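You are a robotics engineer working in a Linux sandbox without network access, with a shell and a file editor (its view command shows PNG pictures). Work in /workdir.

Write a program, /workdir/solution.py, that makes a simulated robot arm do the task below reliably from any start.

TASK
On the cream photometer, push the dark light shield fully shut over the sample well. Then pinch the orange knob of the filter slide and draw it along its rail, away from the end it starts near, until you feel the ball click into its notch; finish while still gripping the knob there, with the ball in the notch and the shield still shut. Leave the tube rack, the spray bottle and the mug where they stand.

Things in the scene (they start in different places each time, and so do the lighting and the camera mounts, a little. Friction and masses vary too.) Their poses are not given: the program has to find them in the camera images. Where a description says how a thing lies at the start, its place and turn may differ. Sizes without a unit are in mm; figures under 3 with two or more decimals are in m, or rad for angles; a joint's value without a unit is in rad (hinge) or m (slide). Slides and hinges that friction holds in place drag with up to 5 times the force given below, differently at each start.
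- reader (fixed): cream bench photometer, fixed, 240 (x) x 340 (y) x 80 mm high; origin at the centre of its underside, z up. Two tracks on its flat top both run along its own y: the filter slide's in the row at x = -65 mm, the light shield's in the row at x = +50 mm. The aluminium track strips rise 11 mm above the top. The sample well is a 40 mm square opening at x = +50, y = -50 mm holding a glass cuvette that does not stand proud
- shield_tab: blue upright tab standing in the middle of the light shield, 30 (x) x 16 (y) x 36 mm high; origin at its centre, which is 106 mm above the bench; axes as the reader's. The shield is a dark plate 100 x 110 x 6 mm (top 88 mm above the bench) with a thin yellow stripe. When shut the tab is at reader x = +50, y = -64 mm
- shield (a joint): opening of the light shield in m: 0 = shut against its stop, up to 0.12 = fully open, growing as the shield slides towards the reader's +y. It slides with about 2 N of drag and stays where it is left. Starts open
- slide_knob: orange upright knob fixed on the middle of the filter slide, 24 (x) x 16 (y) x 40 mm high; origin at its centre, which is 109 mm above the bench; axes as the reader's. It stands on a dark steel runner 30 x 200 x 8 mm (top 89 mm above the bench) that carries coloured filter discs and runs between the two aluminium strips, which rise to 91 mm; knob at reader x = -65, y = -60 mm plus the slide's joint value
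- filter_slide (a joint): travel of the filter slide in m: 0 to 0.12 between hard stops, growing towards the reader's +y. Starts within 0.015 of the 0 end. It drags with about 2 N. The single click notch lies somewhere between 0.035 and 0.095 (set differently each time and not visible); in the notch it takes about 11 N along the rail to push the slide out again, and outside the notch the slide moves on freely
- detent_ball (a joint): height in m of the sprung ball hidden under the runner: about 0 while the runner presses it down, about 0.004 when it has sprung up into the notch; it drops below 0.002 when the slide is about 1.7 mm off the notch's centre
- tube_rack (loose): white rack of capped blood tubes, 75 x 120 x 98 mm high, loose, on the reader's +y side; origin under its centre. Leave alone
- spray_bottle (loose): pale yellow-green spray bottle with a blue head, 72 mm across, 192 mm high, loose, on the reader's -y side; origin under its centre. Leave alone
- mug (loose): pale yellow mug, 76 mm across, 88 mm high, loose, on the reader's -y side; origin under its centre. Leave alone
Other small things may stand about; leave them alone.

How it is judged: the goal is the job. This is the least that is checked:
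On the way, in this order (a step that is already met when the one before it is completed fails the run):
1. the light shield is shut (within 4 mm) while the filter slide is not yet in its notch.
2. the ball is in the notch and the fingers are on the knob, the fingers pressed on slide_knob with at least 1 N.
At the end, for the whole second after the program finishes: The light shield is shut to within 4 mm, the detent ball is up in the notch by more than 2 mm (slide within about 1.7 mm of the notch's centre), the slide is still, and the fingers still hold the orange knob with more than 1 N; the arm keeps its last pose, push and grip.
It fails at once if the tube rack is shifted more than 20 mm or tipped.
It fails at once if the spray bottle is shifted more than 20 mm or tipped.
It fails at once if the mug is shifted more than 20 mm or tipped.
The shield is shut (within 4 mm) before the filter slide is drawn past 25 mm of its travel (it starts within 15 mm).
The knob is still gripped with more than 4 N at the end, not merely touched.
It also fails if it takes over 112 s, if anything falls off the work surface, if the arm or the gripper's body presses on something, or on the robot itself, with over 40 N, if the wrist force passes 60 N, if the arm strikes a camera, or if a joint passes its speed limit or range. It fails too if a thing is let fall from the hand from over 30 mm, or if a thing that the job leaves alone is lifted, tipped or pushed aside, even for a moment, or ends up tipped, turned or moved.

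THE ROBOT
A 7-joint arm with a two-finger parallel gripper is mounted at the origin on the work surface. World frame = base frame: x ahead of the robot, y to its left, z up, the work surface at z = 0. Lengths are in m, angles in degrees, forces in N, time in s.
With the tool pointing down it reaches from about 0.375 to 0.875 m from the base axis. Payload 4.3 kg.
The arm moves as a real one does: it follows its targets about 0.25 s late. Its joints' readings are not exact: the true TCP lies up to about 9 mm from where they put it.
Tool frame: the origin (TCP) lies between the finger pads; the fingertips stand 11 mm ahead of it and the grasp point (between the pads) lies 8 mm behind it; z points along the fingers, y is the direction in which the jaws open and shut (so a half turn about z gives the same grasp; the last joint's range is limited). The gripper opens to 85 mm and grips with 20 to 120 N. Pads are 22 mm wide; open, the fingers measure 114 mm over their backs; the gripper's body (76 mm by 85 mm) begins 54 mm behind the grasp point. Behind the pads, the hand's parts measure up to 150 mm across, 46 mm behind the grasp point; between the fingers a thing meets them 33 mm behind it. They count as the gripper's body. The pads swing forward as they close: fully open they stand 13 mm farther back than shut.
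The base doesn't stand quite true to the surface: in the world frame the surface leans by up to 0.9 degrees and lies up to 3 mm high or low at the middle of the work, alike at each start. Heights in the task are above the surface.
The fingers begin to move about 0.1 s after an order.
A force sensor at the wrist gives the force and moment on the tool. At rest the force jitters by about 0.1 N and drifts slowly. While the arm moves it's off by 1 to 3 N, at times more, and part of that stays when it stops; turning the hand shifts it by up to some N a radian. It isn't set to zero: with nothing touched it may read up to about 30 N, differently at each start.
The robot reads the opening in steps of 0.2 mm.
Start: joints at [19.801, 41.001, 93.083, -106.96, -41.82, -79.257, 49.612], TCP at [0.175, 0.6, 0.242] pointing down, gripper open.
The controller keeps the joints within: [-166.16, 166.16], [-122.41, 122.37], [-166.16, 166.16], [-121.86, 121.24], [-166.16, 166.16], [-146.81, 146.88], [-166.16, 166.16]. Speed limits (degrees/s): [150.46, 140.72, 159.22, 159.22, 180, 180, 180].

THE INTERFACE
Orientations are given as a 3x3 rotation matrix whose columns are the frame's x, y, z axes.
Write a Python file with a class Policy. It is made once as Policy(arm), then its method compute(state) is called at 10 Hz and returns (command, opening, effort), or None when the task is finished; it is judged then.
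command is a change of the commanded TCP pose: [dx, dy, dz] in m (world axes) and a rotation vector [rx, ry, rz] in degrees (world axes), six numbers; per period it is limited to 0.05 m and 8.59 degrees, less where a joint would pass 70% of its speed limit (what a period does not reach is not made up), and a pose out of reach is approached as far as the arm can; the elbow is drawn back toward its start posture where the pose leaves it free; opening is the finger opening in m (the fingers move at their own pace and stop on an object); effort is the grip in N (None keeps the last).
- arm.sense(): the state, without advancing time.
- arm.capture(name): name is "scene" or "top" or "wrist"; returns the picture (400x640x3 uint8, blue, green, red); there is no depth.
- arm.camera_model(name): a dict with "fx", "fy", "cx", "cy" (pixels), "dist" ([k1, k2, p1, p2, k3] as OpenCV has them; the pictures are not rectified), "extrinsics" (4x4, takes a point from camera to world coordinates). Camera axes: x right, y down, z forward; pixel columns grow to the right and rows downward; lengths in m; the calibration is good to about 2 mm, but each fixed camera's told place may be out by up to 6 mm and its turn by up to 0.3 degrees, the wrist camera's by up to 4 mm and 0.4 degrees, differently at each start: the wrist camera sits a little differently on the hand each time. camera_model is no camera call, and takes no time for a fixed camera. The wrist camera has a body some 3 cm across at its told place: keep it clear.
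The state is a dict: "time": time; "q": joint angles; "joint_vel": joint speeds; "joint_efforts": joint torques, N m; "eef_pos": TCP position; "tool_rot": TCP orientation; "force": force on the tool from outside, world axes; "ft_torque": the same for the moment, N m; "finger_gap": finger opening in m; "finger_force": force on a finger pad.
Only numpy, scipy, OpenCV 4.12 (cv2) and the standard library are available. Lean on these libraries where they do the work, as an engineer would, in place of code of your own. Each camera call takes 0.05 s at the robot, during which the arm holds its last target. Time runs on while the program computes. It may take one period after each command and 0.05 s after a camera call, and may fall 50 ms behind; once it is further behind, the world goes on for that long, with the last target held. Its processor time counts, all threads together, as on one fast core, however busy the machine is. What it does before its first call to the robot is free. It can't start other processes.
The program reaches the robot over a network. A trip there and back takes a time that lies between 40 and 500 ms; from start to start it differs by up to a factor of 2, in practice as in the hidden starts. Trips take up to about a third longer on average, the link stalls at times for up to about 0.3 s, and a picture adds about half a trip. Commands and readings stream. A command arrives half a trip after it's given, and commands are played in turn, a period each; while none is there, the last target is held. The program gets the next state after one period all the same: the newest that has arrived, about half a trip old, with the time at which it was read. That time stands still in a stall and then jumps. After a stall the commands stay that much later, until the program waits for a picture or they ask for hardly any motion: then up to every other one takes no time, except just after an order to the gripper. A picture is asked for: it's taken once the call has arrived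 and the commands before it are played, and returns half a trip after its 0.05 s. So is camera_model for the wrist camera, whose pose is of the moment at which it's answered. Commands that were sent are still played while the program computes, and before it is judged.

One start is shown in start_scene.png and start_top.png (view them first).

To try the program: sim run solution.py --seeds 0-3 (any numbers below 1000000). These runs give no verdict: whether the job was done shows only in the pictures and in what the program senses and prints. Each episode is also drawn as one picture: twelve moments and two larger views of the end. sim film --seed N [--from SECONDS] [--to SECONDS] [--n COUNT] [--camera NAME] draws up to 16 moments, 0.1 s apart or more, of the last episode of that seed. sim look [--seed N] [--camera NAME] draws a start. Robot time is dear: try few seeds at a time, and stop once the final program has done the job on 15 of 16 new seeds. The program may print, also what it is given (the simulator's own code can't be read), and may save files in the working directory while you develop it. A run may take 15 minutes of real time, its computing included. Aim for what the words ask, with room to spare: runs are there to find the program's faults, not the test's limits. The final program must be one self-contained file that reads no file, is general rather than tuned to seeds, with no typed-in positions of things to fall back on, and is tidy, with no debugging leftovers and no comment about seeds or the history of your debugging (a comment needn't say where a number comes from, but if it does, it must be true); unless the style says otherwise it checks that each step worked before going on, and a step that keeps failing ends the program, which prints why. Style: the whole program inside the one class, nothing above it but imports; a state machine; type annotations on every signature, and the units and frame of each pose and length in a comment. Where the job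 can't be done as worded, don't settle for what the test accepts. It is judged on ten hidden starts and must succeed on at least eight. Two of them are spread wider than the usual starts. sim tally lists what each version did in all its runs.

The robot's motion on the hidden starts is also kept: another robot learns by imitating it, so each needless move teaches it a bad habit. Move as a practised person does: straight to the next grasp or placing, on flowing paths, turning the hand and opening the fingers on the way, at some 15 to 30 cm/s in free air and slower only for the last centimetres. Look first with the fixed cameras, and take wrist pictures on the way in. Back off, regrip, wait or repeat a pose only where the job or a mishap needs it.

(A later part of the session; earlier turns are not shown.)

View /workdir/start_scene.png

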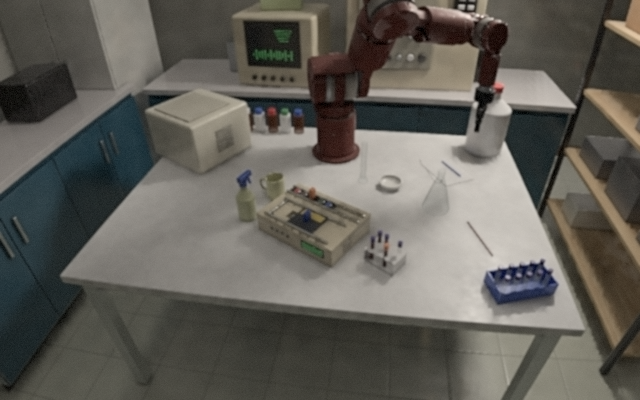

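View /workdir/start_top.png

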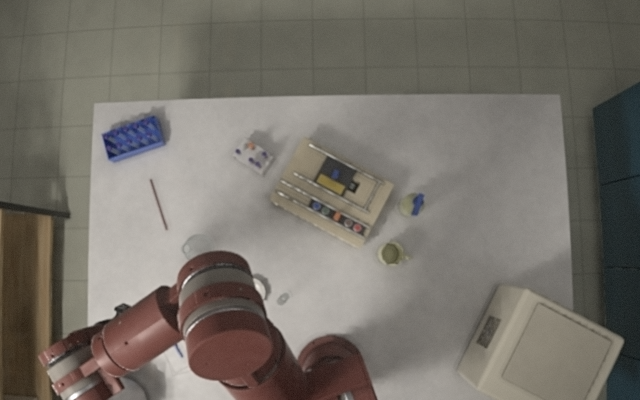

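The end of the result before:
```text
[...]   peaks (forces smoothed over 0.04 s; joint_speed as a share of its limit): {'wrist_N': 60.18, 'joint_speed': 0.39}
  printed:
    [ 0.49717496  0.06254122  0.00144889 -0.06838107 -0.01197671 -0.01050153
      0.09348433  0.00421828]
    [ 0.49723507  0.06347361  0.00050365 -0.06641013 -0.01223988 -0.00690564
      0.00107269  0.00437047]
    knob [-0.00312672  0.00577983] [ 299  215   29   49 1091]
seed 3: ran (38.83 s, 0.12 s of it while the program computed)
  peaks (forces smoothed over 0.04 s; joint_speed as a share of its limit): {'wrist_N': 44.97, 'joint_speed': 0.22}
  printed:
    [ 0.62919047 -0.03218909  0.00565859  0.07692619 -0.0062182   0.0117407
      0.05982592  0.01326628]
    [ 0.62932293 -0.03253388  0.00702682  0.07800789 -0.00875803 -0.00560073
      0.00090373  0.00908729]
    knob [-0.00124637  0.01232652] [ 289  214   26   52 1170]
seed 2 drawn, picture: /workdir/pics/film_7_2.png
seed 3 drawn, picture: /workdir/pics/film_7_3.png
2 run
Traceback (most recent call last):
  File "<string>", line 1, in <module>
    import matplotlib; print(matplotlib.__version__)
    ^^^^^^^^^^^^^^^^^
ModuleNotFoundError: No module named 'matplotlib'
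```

```bash
cd /workdir; cat > plot.py <<'E'
import cv2,numpy as np
def plot(series,w=900,h=330,title=''):
    I=np.full((h,w,3),255,'u1'); X=np.concatenate([s[0] for s in series]); Y=np.concatenate([s[1] for s in series])
    x0,x1,y0,y1=X.min(),X.max()+1e-9,Y.min(),Y.max()+1e-9
    fx=lambda x:(40+(np.asarray(x)-x0)/(x1-x0)*(w-50)).astype(int); fy=lambda y:(h-20-(np.asarray(y)-y0)/(y1-y0)*(h-40)).astype(int)
    def ticks(a,b,n):
        s=min((k for k in [m*10.**e for e in range(-3,4) for m in(1,2,5)] if (b-a)/k<=n)); return np.arange(np.ceil(a/s)*s,b,s)
    for t in ticks(x0,x1,w//40): cv2.line(I,(int(fx(t)),15),(int(fx(t)),h-20),(225,)*3); cv2.putText(I,f'{t:g}',(int(fx(t))-8,h-5),0,.4,(0,0,0))
    for t in ticks(y0,y1,12): cv2.line(I,(40,int(fy(t))),(w,int(fy(t))),(225,)*3); cv2.putText(I,f'{t:.4g}',(2,int(fy(t))+4),0,.4,(0,0,0))
    for (x,y),c in zip(series,[(0,0,220),(0,150,0),(220,0,0),(0,0,0),(200,0,200)]):
        P=np.c_[fx(x),fy(y)].astype('i4'); cv2.polylines(I,[P],False,c,1,16)
        for p in P: cv2.circle(I,tuple(p.tolist()),1,c,-1)
    cv2.putText(I,title,(50,12),0,.45,(0,0,0)); return I
E
cat > t5.py <<'E'
from plot import *
import pickle,glob
C=[]
for f in sorted(glob.glob('data/mech*')):
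    log,p,o,A=pickle.load(open(f,'rb')); R=[]
    for ph in('push','draw'):
        L=[l for l in log if l[2]==ph]; t=np.array([l[0]['time'] for l in L]); F=np.array([l[0]['force'] for l in L])@A; F-=F[0]
        P=(np.array([l[0]['eef_pos'] for l in L])-o)@A*1e3; Cm=(np.array([l[1] for l in L])-o)@A*1e3
        g=np.array([l[0]['finger_gap']*1e3 for l in L]); ff=np.array([l[0]['finger_force'] for l in L])
        R+=[plot([(t,F[:,i]) for i in range(3)]+[(t,g),(t,ff)],title=ph+' F, gap, fingerforce'),plot([(t,np.clip((P-Cm)[:,i],-8,8)) for i in range(3)],title='pos-cmd')]
    R.append(plot([(P[:,1]+60,F[:,i]) for i in range(3)],h=500)); C.append(np.vstack(R))
cv2.imwrite('m.png',np.hstack(C))
E
python3 t5.py
```

View /workdir/m.png

View /workdir/pics/film_7_2.png

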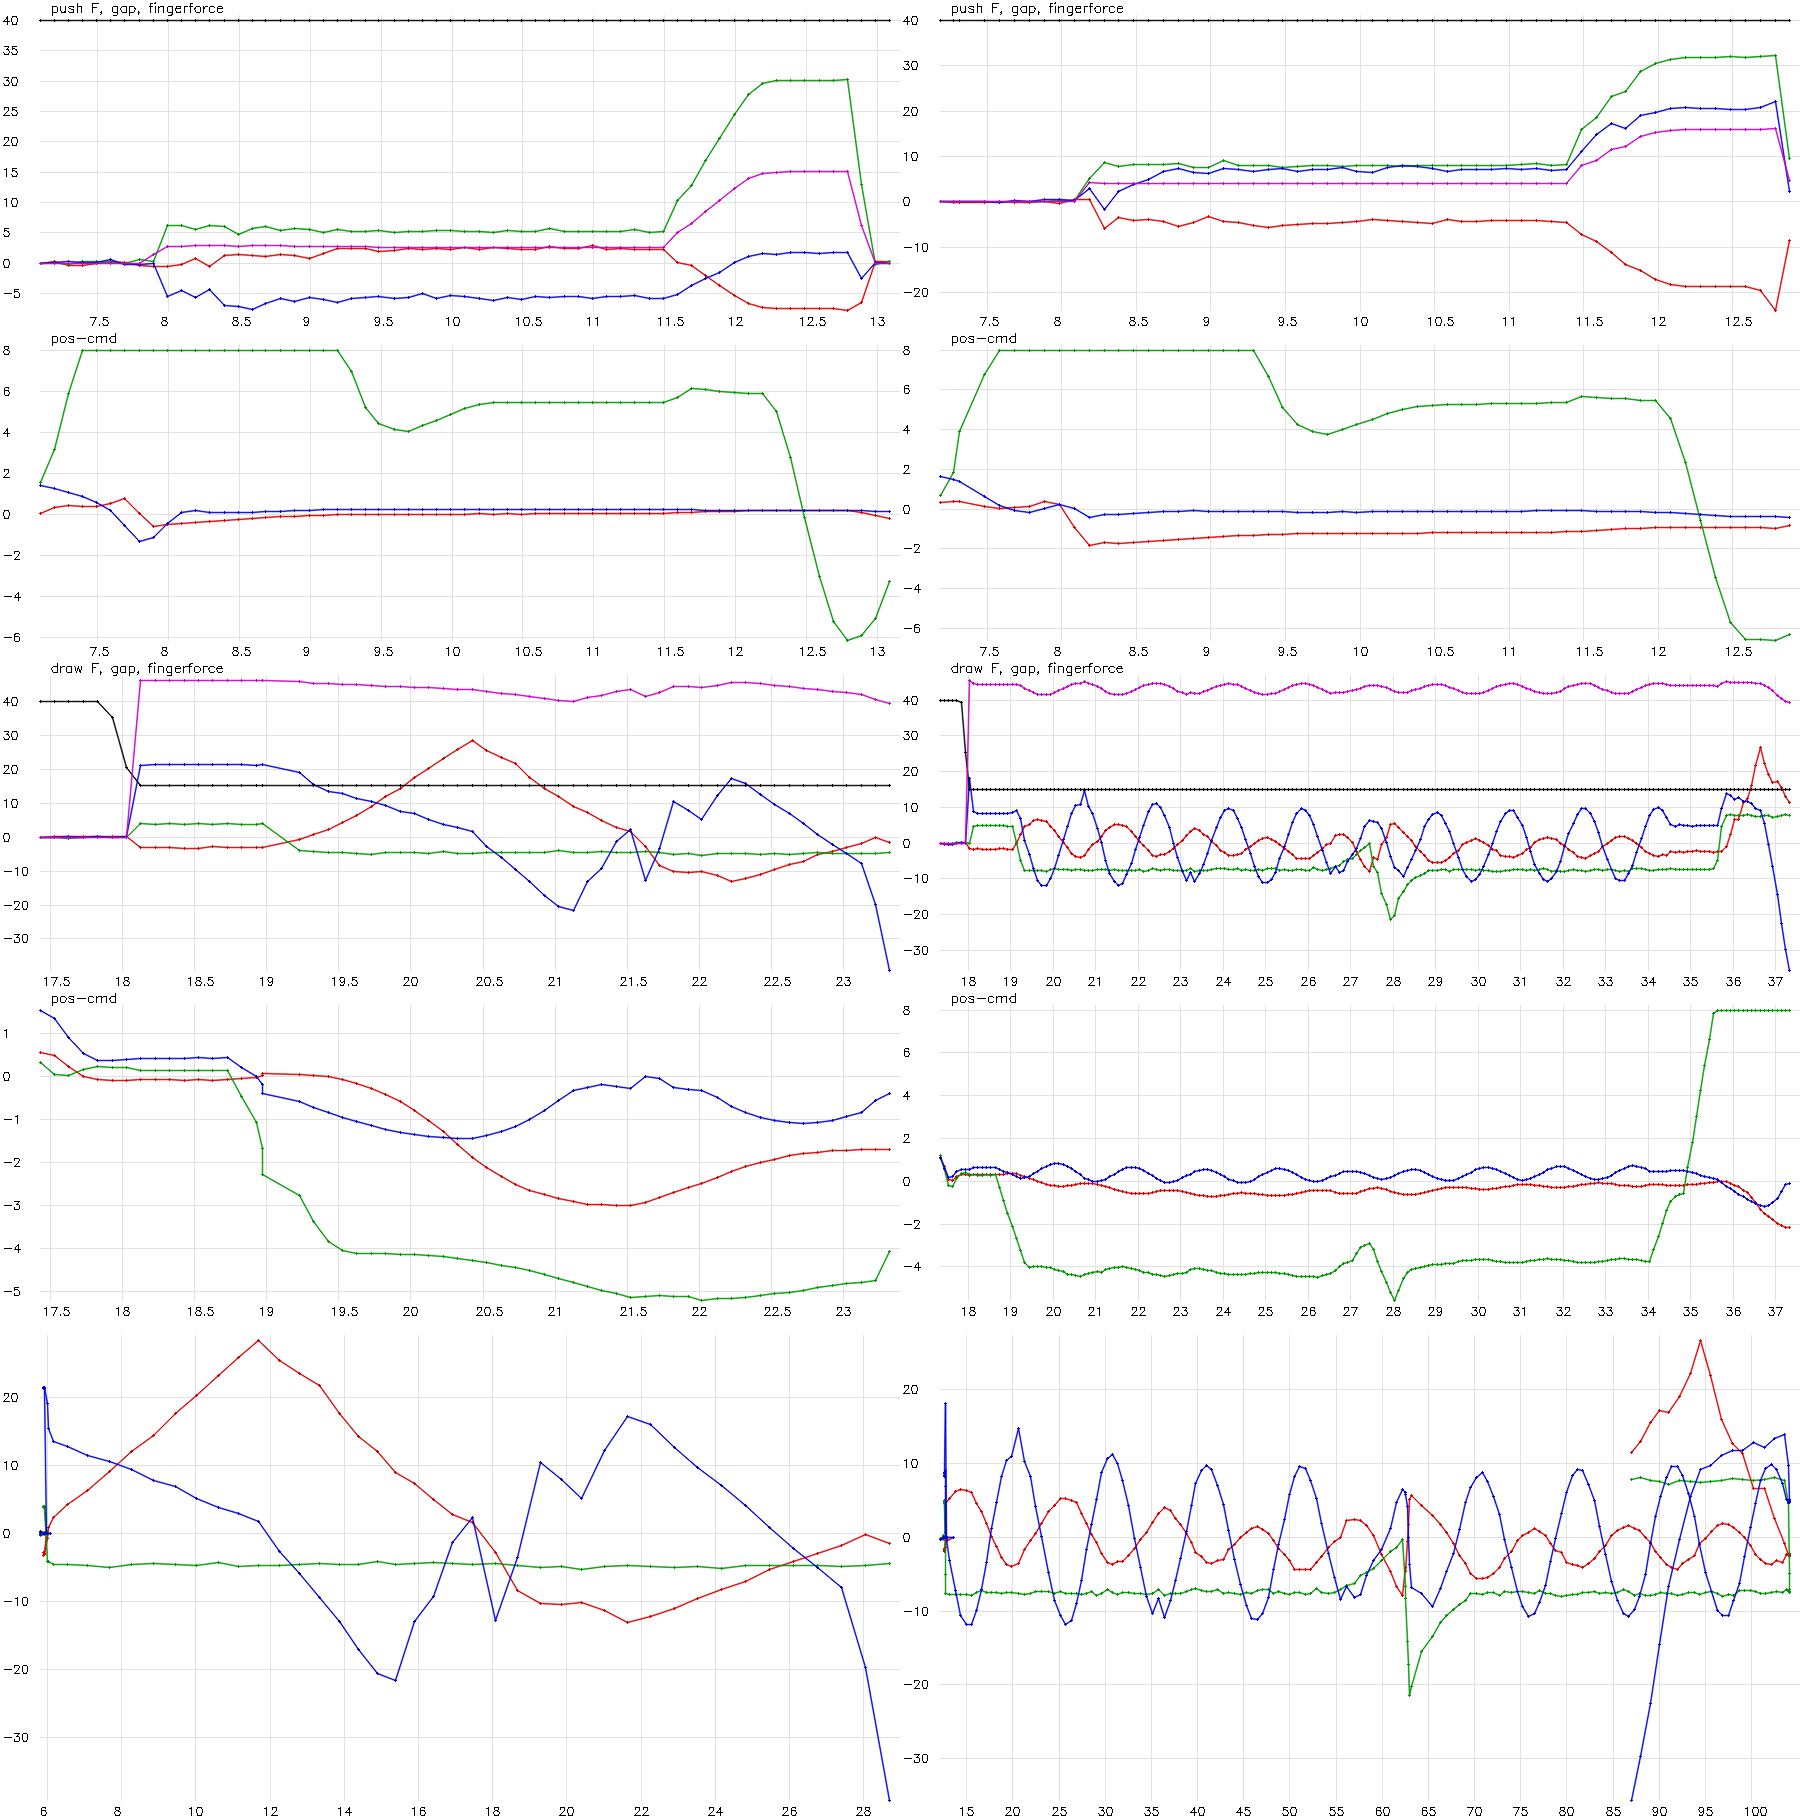

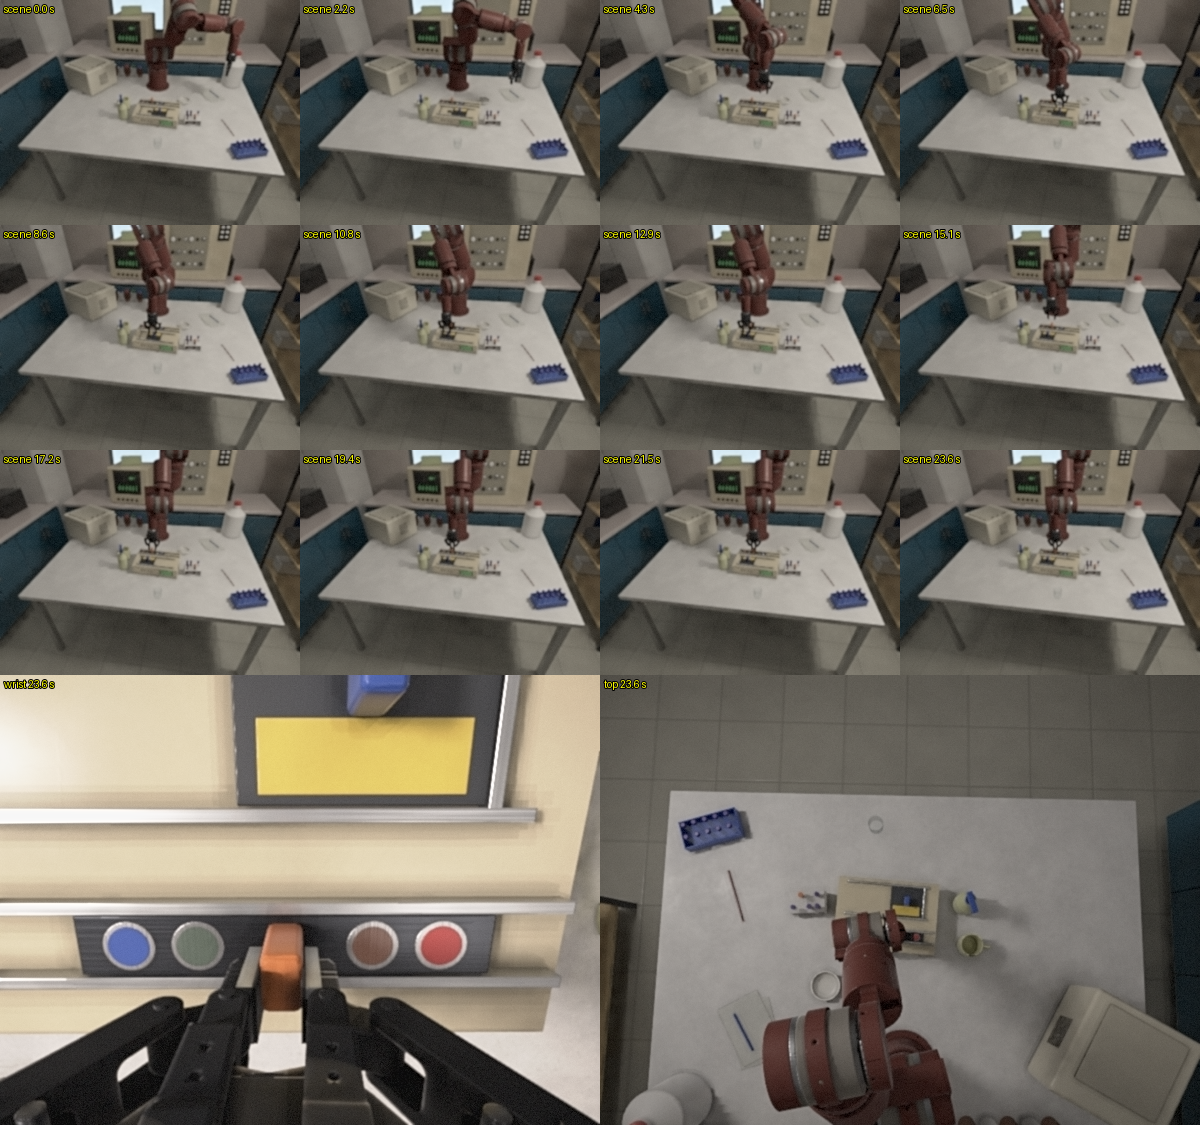

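```bash
cd /workdir; cat > t6.py <<'E'
import pickle,glob,numpy as np
from scipy.spatial.transform import Rotation as Ro
np.set_printoptions(precision=2,suppress=True,linewidth=250,floatmode='fixed')
for n,f in enumerate(sorted(glob.glob('data/mech*'))):
    log,p,o,A=pickle.load(open(f,'rb')); f0=[l for l in log if l[2]=='draw'][0][0]['force']
    for i,(s,c,ph) in enumerate(log):
        t=s['time']
        if (n==0 and (i%2==0 if t>16 else i%6==0)) or (n==1 and (t>34.6 or (t>17 and i%12==0))):
            print(f"{t:5.1f}",(s['eef_pos']-o)@A*1e3,(c-o)@A*1e3,((s['force']-f0)@A),s['q'],Ro.from_matrix(A.T@s['tool_rot']@np.diag([1,-1,-1])).as_rotvec(degrees=True))
E
python3 t6.py | tr -s ' '
```

```text
 0.0 [-354.16 512.05 249.30] [-352.73 511.55 249.46] [1.64 0.82 0.15] [ 19.80 41.04 93.07 -106.98 -41.82 -79.26 49.61] [ 0.79 0.37 77.55]
 0.9 [-346.80 509.97 250.11] [-294.46 487.65 255.66] [1.25 0.87 0.37] [ 19.08 40.87 93.07 -106.98 -41.70 -79.26 49.79] [ 0.75 0.33 76.63]
 1.5 [-277.20 479.48 257.72] [-189.91 422.55 263.23] [ 1.20 1.75 -1.68] [ 11.10 38.37 93.11 -107.83 -39.34 -77.99 51.82] [ 0.76 0.37 66.73]
 2.1 [-169.98 406.32 264.85] [-88.60 313.58 263.27] [ 0.92 0.05 -0.44] [ -2.97 34.09 93.11 -109.99 -35.42 -75.19 55.64] [ 0.73 0.42 49.21]
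 2.8 [-74.23 292.98 263.99] [-19.52 181.43 254.11] [ 0.57 1.42 -1.68] [ -19.93 28.59 92.97 -113.93 -30.57 -70.35 59.11] [ 0.70 0.43 29.29]
 3.3 [-11.97 163.22 253.76] [ 13.06 74.80 242.74] [ 2.29 -0.75 1.59] [ -35.74 23.37 91.17 -118.04 -26.12 -64.79 59.88] [ 0.50 0.50 11.21]
 4.0 [ 15.27 65.93 242.04] [ 18.72 49.15 239.63] [1.00 0.11 0.54] [ -44.85 20.56 87.10 -120.11 -23.69 -60.98 58.24] [ 0.37 0.67 -0.36]
 5.0 [ 18.71 49.42 240.02] [ 21.99 47.05 230.39] [0.37 0.07 0.26] [ -46.15 20.17 86.13 -120.35 -23.36 -60.36 57.77] [ 0.37 0.67 -2.18]
 5.6 [ 27.34 42.35 217.63] [ 46.85 31.08 160.05] [-1.09 1.35 0.78] [ -43.04 22.59 81.32 -120.94 -26.84 -58.38 58.03] [ 0.21 0.45 -1.82]
 6.2 [ 47.41 29.83 155.25] [ 50.11 28.91 128.38] [ 0.00 -0.14 0.03] [ -35.30 29.29 69.18 -121.35 -35.83 -53.17 58.61] [-0.15 0.21 -0.30]
 6.8 [ 49.86 28.56 122.07] [ 50.10 28.85 113.82] [ 0.99 0.48 -0.13] [ -29.63 31.50 60.63 -121.46 -38.76 -48.64 58.74] [-0.28 0.00 -0.16]
 7.4 [ 50.44 28.68 114.70] [ 50.08 18.72 113.85] [-0.29 0.03 0.30] [ -28.45 32.04 58.84 -121.46 -39.40 -47.55 58.83] [-0.23 -0.07 -0.15]
 8.0 [ 49.50 14.76 113.55] [ 50.01 -19.89 113.99] [-0.38 6.01 -5.20] [ -28.41 31.39 56.56 -121.52 -38.17 -46.36 55.88] [-0.16 0.01 0.11]
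 8.6 [ 49.73 -24.39 114.23] [ 49.93 -58.49 114.13] [ 1.28 5.51 -7.50] [ -29.61 30.00 52.36 -121.53 -35.75 -44.47 49.31] [-0.21 -0.04 0.19]
 9.2 [ 49.88 -59.22 114.39] [ 49.91 -69.03 114.17] [ 2.56 5.46 -6.34] [ -31.79 29.37 50.17 -121.53 -34.46 -43.53 44.37] [-0.21 -0.06 0.14]
 9.8 [ 49.90 -66.23 114.41] [ 49.91 -70.53 114.18] [ 2.34 5.11 -4.83] [ -32.35 29.29 49.89 -121.53 -34.27 -43.40 43.40] [-0.19 -0.06 0.17]
 10.4 [ 49.91 -68.09 114.42] [ 49.90 -73.53 114.19] [ 2.44 5.30 -5.51] [ -32.51 29.27 49.83 -121.53 -34.23 -43.37 43.16] [-0.19 -0.06 0.17]
 11.0 [ 49.91 -71.08 114.44] [ 49.90 -76.53 114.20] [ 2.93 4.98 -5.55] [ -32.76 29.24 49.74 -121.53 -34.18 -43.33 42.79] [-0.19 -0.06 0.17]
 11.6 [ 49.96 -73.87 114.43] [ 49.89 -79.53 114.21] [ 0.18 10.13 -4.91] [ -33.02 29.22 49.67 -121.53 -34.11 -43.28 42.41] [-0.17 -0.07 0.18]
 12.2 [ 50.07 -74.16 114.36] [ 49.89 -80.03 114.21] [-7.25 29.42 1.74] [ -33.17 29.21 49.68 -121.53 -33.93 -43.15 42.06] [ 0.01 -0.10 0.26]
 12.8 [ 50.07 -74.17 114.37] [ 49.91 -68.03 114.17] [-7.63 30.05 2.02] [ -33.18 29.21 49.68 -121.53 -33.92 -43.14 42.04] [ 0.01 -0.10 0.26]
 13.4 [ 49.12 -68.72 114.44] [ 50.22 -68.20 139.17] [ 0.27 -0.06 0.30] [ -32.38 29.21 49.59 -121.53 -34.08 -43.35 43.29] [-0.23 -0.00 -0.15]
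 14.0 [ 51.95 -68.02 153.03] [ 28.80 -64.99 167.83] [-0.25 -0.53 0.62] [ -34.53 25.37 52.72 -119.77 -29.06 -47.33 39.67] [-0.32 -0.27 -0.11]
 14.6 [ 12.65 -64.49 170.33] [-47.22 -53.13 180.67] [-0.73 0.82 1.26] [ -27.11 19.96 42.72 -121.12 -20.04 -45.58 32.16] [-0.30 0.32 -0.21]
 15.2 [-46.98 -53.27 182.37] [-50.04 -52.69 181.14] [-0.21 0.45 0.06] [ -4.32 16.37 16.21 -121.48 -7.97 -42.56 21.17] [-0.32 0.01 -0.24]
 16.0 [-50.06 -52.46 181.46] [-53.27 -53.02 166.85] [0.01 0.00 0.46] [ -3.40 16.36 15.19 -121.68 -7.48 -42.21 20.63] [-0.22 -0.01 -0.11]
 16.2 [-49.65 -52.34 181.46] [-57.52 -53.46 148.07] [ 0.21 -0.06 0.66] [ -3.12 16.37 14.87 -121.68 -7.40 -42.02 20.52] [-0.20 -0.17 -0.08]
 16.4 [-50.98 -52.76 174.02] [-61.77 -53.89 129.29] [0.60 0.01 0.34] [ -0.90 17.42 12.14 -121.68 -6.75 -40.62 19.72] [-0.15 -0.31 -0.14]
 16.6 [-55.57 -53.17 156.93] [-64.58 -54.18 116.85] [-0.07 0.50 -0.14] [ 3.02 19.88 7.41 -121.68 -5.24 -38.09 18.05] [-0.15 -0.07 -0.15]
 16.8 [-60.20 -53.42 138.32] [-65.00 -54.22 115.00] [-0.58 -0.42 0.65] [ 6.99 22.67 2.62 -121.68 -2.99 -35.17 15.79] [-0.17 0.01 -0.14]
 17.0 [-64.02 -53.89 123.05] [-65.00 -54.22 115.00] [ 1.07 0.04 -0.16] [ 9.76 25.03 -0.75 -121.68 -0.83 -32.85 13.73] [-0.25 0.10 -0.14]
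 17.2 [-65.12 -53.52 116.74] [-65.00 -54.22 115.00] [ 0.05 0.33 -0.16] [ 10.71 26.00 -1.89 -121.68 0.16 -31.86 12.75] [-0.22 0.07 -0.07]
 17.4 [-64.45 -53.91 116.54] [-65.00 -54.22 115.00] [0.00 0.00 0.00] [ 10.82 26.05 -2.14 -121.68 0.40 -31.62 12.50] [-0.17 -0.11 -0.12]
 17.6 [-64.77 -54.20 115.89] [-65.00 -54.22 115.00] [ 0.29 -0.33 0.31] [ 10.90 26.15 -2.25 -121.68 0.46 -31.57 12.45] [-0.20 -0.07 -0.14]
 17.8 [-65.08 -54.00 115.37] [-65.00 -54.22 115.00] [0.22 0.13 0.05] [ 10.95 26.23 -2.27 -121.68 0.47 -31.56 12.44] [-0.22 -0.01 -0.11]
 18.0 [-65.10 -54.02 115.38] [-65.00 -54.22 115.00] [ 0.17 -0.08 0.11] [ 10.97 26.23 -2.29 -121.68 0.47 -31.55 12.44] [-0.22 -0.02 -0.11]
 18.2 [-65.08 -54.09 115.42] [-65.00 -54.22 115.00] [-3.10 3.77 21.40] [ 10.97 26.22 -2.30 -121.67 0.47 -31.55 12.42] [-0.23 -0.02 -0.10]
 18.4 [-65.09 -54.10 115.41] [-65.00 -54.22 115.00] [-3.23 3.80 21.33] [ 10.97 26.23 -2.30 -121.67 0.47 -31.55 12.42] [-0.23 -0.02 -0.10]
 18.6 [-65.09 -54.10 115.42] [-65.00 -54.22 115.00] [-2.87 3.73 21.39] [ 10.97 26.23 -2.30 -121.67 0.47 -31.55 12.42] [-0.23 -0.02 -0.10]
 18.8 [-65.09 -54.09 115.42] [-65.03 -53.62 115.21] [-3.03 3.81 21.31] [ 10.97 26.22 -2.30 -121.67 0.47 -31.55 12.42] [-0.23 -0.02 -0.10]
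 19.0 [-65.07 -54.09 115.43] [-65.10 -52.42 115.63] [-2.98 4.01 21.34] [ 10.97 26.22 -2.30 -121.67 0.47 -31.55 12.42] [-0.23 -0.02 -0.10]
 19.2 [-65.11 -54.00 115.44] [-65.14 -51.22 116.03] [-0.79 -4.06 19.07] [ 10.99 26.22 -2.31 -121.67 0.47 -31.55 12.42] [-0.23 -0.02 -0.08]
 19.4 [-65.13 -53.85 115.48] [-65.12 -50.02 116.31] [ 2.30 -4.54 13.55] [ 11.05 26.23 -2.34 -121.67 0.47 -31.55 12.43] [-0.24 -0.03 -0.06]
 19.6 [-65.17 -52.93 115.49] [-65.02 -48.82 116.55] [ 6.31 -4.77 11.40] [ 11.17 26.23 -2.34 -121.67 0.47 -31.55 12.48] [-0.24 -0.04 0.01]
 19.8 [-65.22 -51.74 115.51] [-64.81 -47.62 116.74] [11.96 -4.59 9.31] [ 11.33 26.23 -2.33 -121.67 0.47 -31.54 12.64] [-0.24 -0.05 0.02]
 20.0 [-65.29 -50.55 115.53] [-64.50 -46.42 116.88] [17.53 -4.57 6.82] [ 11.49 26.22 -2.33 -121.67 0.47 -31.53 12.79] [-0.23 -0.06 0.01]
 20.2 [-65.35 -49.40 115.55] [-64.07 -45.22 116.96] [23.17 -4.33 3.76] [ 11.64 26.22 -2.33 -121.66 0.47 -31.53 12.96] [-0.23 -0.07 0.01]
 20.4 [-65.42 -48.30 115.56] [-63.53 -44.02 117.00] [28.38 -4.75 1.76] [ 11.78 26.22 -2.33 -121.66 0.47 -31.52 13.11] [-0.23 -0.08 -0.00]
 20.6 [-65.38 -47.20 115.62] [-63.05 -42.82 116.91] [23.41 -4.58 -5.90] [ 11.93 26.23 -2.33 -121.64 0.47 -31.53 13.27] [-0.22 -0.09 -0.02]
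 20.8 [-65.32 -46.14 115.68] [-62.66 -41.62 116.68] [ 17.59 -4.64 -12.96] [ 12.06 26.23 -2.33 -121.63 0.47 -31.53 13.42] [-0.22 -0.10 -0.03]
 21.0 [-65.26 -45.12 115.74] [-62.41 -40.42 116.30] [ 11.96 -4.06 -20.52] [ 12.19 26.23 -2.33 -121.61 0.47 -31.54 13.57] [-0.21 -0.11 -0.05]
 21.2 [-65.23 -44.11 115.69] [-62.25 -39.22 115.95] [ 7.36 -4.38 -13.00] [ 12.33 26.26 -2.33 -121.57 0.47 -31.57 13.72] [-0.21 -0.09 -0.07]
 21.4 [-65.17 -43.08 115.61] [-62.18 -38.02 115.83] [ 2.72 -4.46 -1.36] [ 12.46 26.31 -2.33 -121.49 0.47 -31.66 13.87] [-0.23 -0.04 -0.09]
 21.6 [-65.13 -41.93 115.71] [-62.20 -36.82 115.72] [ -2.74 -4.37 -12.85] [ 12.60 26.37 -2.33 -121.34 0.47 -31.87 14.11] [-0.26 0.08 -0.18]
 21.8 [-65.08 -40.72 115.53] [-62.39 -35.62 115.79] [-10.23 -5.05 10.44] [ 12.76 26.46 -2.34 -121.21 0.47 -32.02 14.28] [-0.29 0.19 -0.19]
 22.0 [-65.08 -39.62 115.57] [-62.60 -34.42 115.91] [-10.18 -5.33 5.14] [ 12.91 26.46 -2.33 -121.20 0.47 -32.02 14.42] [-0.28 0.17 -0.19]
 22.2 [-65.06 -38.38 115.49] [-62.85 -33.22 116.20] [-13.08 -4.72 17.19] [ 13.07 26.49 -2.34 -121.17 0.47 -32.03 14.59] [-0.28 0.17 -0.20]
 22.4 [-65.10 -37.11 115.52] [-63.09 -32.02 116.48] [-11.03 -5.04 12.58] [ 13.23 26.49 -2.33 -121.16 0.47 -32.02 14.75] [-0.28 0.16 -0.19]
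 22.6 [-65.12 -35.84 115.57] [-63.27 -30.82 116.64] [-8.20 -5.19 6.97] [ 13.40 26.49 -2.33 -121.15 0.47 -32.02 14.91] [-0.27 0.15 -0.19]
 22.8 [-65.16 -34.54 115.61] [-63.40 -29.62 116.68] [-5.24 -4.65 0.83] [ 13.57 26.49 -2.33 -121.14 0.47 -32.02 15.08] [-0.27 0.13 -0.18]
 23.0 [-65.19 -33.24 115.66] [-63.48 -28.42 116.60] [-2.95 -4.73 -4.95] [ 13.74 26.49 -2.33 -121.13 0.47 -32.02 15.24] [-0.26 0.12 -0.18]
 23.2 [-65.21 -31.95 115.77] [-63.50 -27.22 116.32] [ -0.11 -4.70 -19.75] [ 13.90 26.49 -2.33 -121.09 0.47 -32.05 15.44] [-0.26 0.12 -0.21]
 17.0 [-64.80 -48.22 117.17] [-65.00 -47.67 115.00] [-0.15 0.14 0.43] [ -59.32 40.88 79.96 -121.47 -47.30 -59.90 41.41] [ 1.03 0.29 -0.15]
 18.2 [-64.69 -47.39 115.65] [-65.00 -47.67 115.00] [-1.64 4.95 8.41] [ -58.30 39.91 78.06 -121.52 -46.80 -58.31 40.65] [ 0.97 0.07 -0.04]
 19.4 [-64.77 -46.90 115.73] [-64.92 -42.87 115.49] [ 5.28 -7.81 -3.20] [ -58.04 39.69 77.72 -121.52 -46.68 -58.10 40.62] [ 0.89 0.07 -0.08]
 20.6 [-64.74 -40.12 115.59] [-64.64 -35.67 115.26] [-3.97 -7.55 10.90] [ -56.79 39.05 76.66 -121.52 -46.10 -57.39 40.60] [0.84 0.14 0.05]
 21.8 [-64.90 -32.53 115.69] [-64.32 -28.47 115.05] [ 3.24 -7.80 -5.87] [ -55.51 38.28 75.50 -121.59 -45.36 -56.43 40.60] [0.90 0.13 0.07]
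 23.0 [-64.92 -25.58 115.69] [-64.46 -21.27 115.53] [ 0.65 -7.72 -8.04] [ -54.24 37.65 74.42 -121.59 -44.74 -55.71 40.72] [0.88 0.17 0.04]
 24.2 [-64.96 -18.44 115.52] [-64.37 -14.07 115.50] [-3.49 -7.32 9.17] [ -52.92 37.06 73.34 -121.62 -44.21 -54.98 40.84] [0.84 0.18 0.08]
 25.4 [-65.05 -11.20 115.58] [-64.39 -6.87 115.01] [-1.47 -7.34 -0.95] [ -51.63 36.46 72.25 -121.62 -43.56 -54.23 40.91] [0.87 0.18 0.07]
 26.6 [-65.14 -3.84 115.60] [-64.63 0.33 115.31] [ 2.20 -6.52 -6.65] [ -50.33 35.89 71.19 -121.64 -42.95 -53.50 41.01] [0.90 0.17 0.07]
 27.8 [-65.20 2.81 115.50] [-64.82 7.53 115.37] [ 1.69 -17.17 0.03] [ -49.05 35.41 70.20 -121.65 -42.53 -52.93 41.34] [ 0.81 0.16 -0.03]
 29.0 [-65.19 10.85 115.43] [-64.80 14.73 115.28] [-5.58 -7.82 8.70] [ -47.86 35.07 69.48 -121.65 -42.07 -52.45 41.66] [ 0.87 0.18 -0.02]
 30.2 [-65.31 18.25 115.51] [-64.93 21.93 114.87] [-0.82 -7.67 -3.22] [ -46.61 34.62 68.58 -121.66 -41.54 -51.86 41.84] [ 0.92 0.15 -0.03]
 31.4 [-65.36 25.47 115.53] [-65.16 29.13 115.23] [ 0.89 -7.45 -8.56] [ -45.46 34.29 67.85 -121.65 -41.14 -51.42 42.16] [ 0.93 0.13 -0.03]
 32.6 [-65.39 32.53 115.38] [-65.29 36.33 115.25] [-3.60 -7.79 8.36] [ -44.33 34.03 67.22 -121.65 -40.88 -51.08 42.58] [ 0.88 0.14 -0.02]
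 33.8 [-65.47 39.83 115.42] [-65.24 43.53 114.76] [-1.17 -7.17 1.35] [ -43.28 33.78 66.66 -121.65 -40.55 -50.74 42.99] [ 0.91 0.13 -0.03]
 34.6 [-65.48 44.03 115.39] [-65.29 44.73 114.89] [-2.53 -7.37 4.75] [ -42.67 33.67 66.39 -121.65 -40.44 -50.60 43.28] [ 0.89 0.13 -0.02]
 34.7 [-65.48 44.12 115.39] [-65.29 44.73 114.89] [-2.45 -7.42 5.07] [ -42.66 33.67 66.38 -121.65 -40.43 -50.60 43.29] [ 0.89 0.13 -0.02]
 34.8 [-65.48 44.15 115.39] [-65.29 44.73 114.89] [-2.54 -7.29 4.88] [ -42.65 33.67 66.38 -121.65 -40.43 -50.60 43.29] [ 0.89 0.13 -0.02]
 34.9 [-65.48 44.16 115.39] [-65.31 43.53 114.94] [-2.35 -7.35 4.99] [ -42.65 33.67 66.38 -121.65 -40.43 -50.60 43.29] [ 0.89 0.13 -0.02]
 35.0 [-65.47 44.15 115.39] [-65.33 42.33 114.99] [-2.31 -7.48 4.76] [ -42.65 33.67 66.38 -121.65 -40.43 -50.60 43.29] [ 0.89 0.13 -0.02]
 35.1 [-65.48 44.15 115.39] [-65.35 41.13 115.04] [-2.22 -7.53 4.78] [ -42.65 33.67 66.38 -121.65 -40.43 -50.59 43.29] [ 0.89 0.13 -0.02]
 35.2 [-65.48 44.16 115.39] [-65.37 39.93 115.10] [-2.31 -7.49 4.89] [ -42.65 33.67 66.38 -121.65 -40.43 -50.59 43.29] [ 0.89 0.13 -0.02]
 35.3 [-65.48 44.15 115.39] [-65.39 38.73 115.15] [-2.27 -7.32 4.83] [ -42.65 33.67 66.38 -121.65 -40.43 -50.60 43.29] [ 0.89 0.13 -0.02]
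 35.4 [-65.48 44.15 115.39] [-65.41 37.53 115.20] [-2.35 -7.39 4.80] [ -42.65 33.67 66.38 -121.65 -40.43 -50.60 43.29] [ 0.89 0.13 -0.02]
 35.5 [-65.48 44.16 115.38] [-65.43 36.33 115.25] [-2.66 -7.03 4.98] [ -42.65 33.67 66.38 -121.65 -40.43 -50.59 43.24] [0.89 0.13 0.03]
 35.6 [-65.48 44.14 115.39] [-65.45 35.13 115.30] [-2.25 -4.97 4.96] [ -42.66 33.67 66.38 -121.65 -40.43 -50.59 43.14] [0.89 0.13 0.13]
 35.7 [-65.48 44.05 115.35] [-65.47 33.93 115.40] [-2.43 4.56 9.77] [ -42.71 33.67 66.38 -121.65 -40.37 -50.54 43.01] [0.97 0.12 0.16]
 35.8 [-65.49 43.57 115.32] [-65.48 32.73 115.54] [-0.90 7.62 13.87] [ -42.80 33.67 66.39 -121.65 -40.32 -50.49 42.88] [1.03 0.11 0.17]
 35.9 [-65.53 42.51 115.32] [-65.45 31.53 115.68] [ 2.48 8.12 13.32] [ -42.91 33.67 66.39 -121.65 -40.32 -50.48 42.76] [1.03 0.10 0.19]
 36.0 [-65.56 41.36 115.32] [-65.38 30.33 115.81] [ 6.53 7.84 12.21] [ -43.03 33.67 66.39 -121.65 -40.32 -50.48 42.63] [1.04 0.09 0.20]
 36.1 [-65.54 40.23 115.32] [-65.31 29.13 115.94] [ 6.60 7.72 12.77] [ -43.16 33.67 66.39 -121.65 -40.32 -50.46 42.49] [1.05 0.08 0.21]
 36.2 [-65.61 39.03 115.33] [-65.19 27.93 116.06] [11.28 7.76 11.69] [ -43.28 33.67 66.39 -121.65 -40.32 -50.46 42.35] [1.05 0.07 0.22]
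 36.3 [-65.60 37.89 115.33] [-65.06 26.73 116.18] [12.62 7.93 11.76] [ -43.41 33.67 66.39 -121.65 -40.32 -50.44 42.22] [1.06 0.05 0.23]
 36.4 [-65.65 36.73 115.33] [-64.90 25.53 116.29] [15.99 7.68 11.12] [ -43.53 33.67 66.39 -121.65 -40.32 -50.43 42.08] [1.06 0.05 0.25]
 36.5 [-65.68 35.58 115.34] [-64.68 24.33 116.39] [21.85 7.51 9.73] [ -43.65 33.67 66.39 -121.64 -40.32 -50.43 41.94] [1.07 0.04 0.27]
 36.6 [-65.72 34.43 115.35] [-64.41 23.13 116.48] [26.69 7.47 9.12] [ -43.77 33.67 66.39 -121.64 -40.32 -50.42 41.80] [1.07 0.03 0.29]
 36.7 [-65.67 33.33 115.38] [-64.18 21.93 116.54] [22.16 7.59 5.55] [ -43.89 33.67 66.39 -121.63 -40.32 -50.41 41.66] [1.08 0.01 0.30]
 36.8 [-65.64 32.16 115.42] [-63.99 20.73 116.54] [19.10 7.65 -0.31] [ -44.01 33.67 66.39 -121.62 -40.32 -50.41 41.52] [ 1.08 -0.00 0.31]
 36.9 [-65.59 31.00 115.48] [-63.82 19.53 116.48] [16.89 7.20 -6.66] [ -44.12 33.67 66.39 -121.60 -40.32 -50.41 41.38] [ 1.08 -0.01 0.32]
 37.0 [-65.59 30.02 115.54] [-63.64 18.33 116.33] [ 17.21 7.49 -14.49] [ -44.24 33.67 66.39 -121.57 -40.28 -50.41 41.24] [ 1.11 -0.01 0.32]
 37.1 [-65.55 29.02 115.61] [-63.48 17.13 116.11] [ 15.56 7.63 -22.45] [ -44.35 33.68 66.38 -121.55 -40.25 -50.41 41.10] [ 1.13 -0.02 0.31]
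 37.2 [-65.53 27.98 115.67] [-63.35 15.93 115.82] [ 12.91 8.11 -29.70] [ -44.45 33.68 66.38 -121.53 -40.24 -50.42 40.97] [ 1.14 -0.03 0.32]
 37.3 [-65.50 26.97 115.72] [-63.35 15.93 115.82] [ 11.43 7.74 -35.57] [ -44.56 33.68 66.38 -121.51 -40.22 -50.42 40.83] [ 1.15 -0.04 0.33]
```

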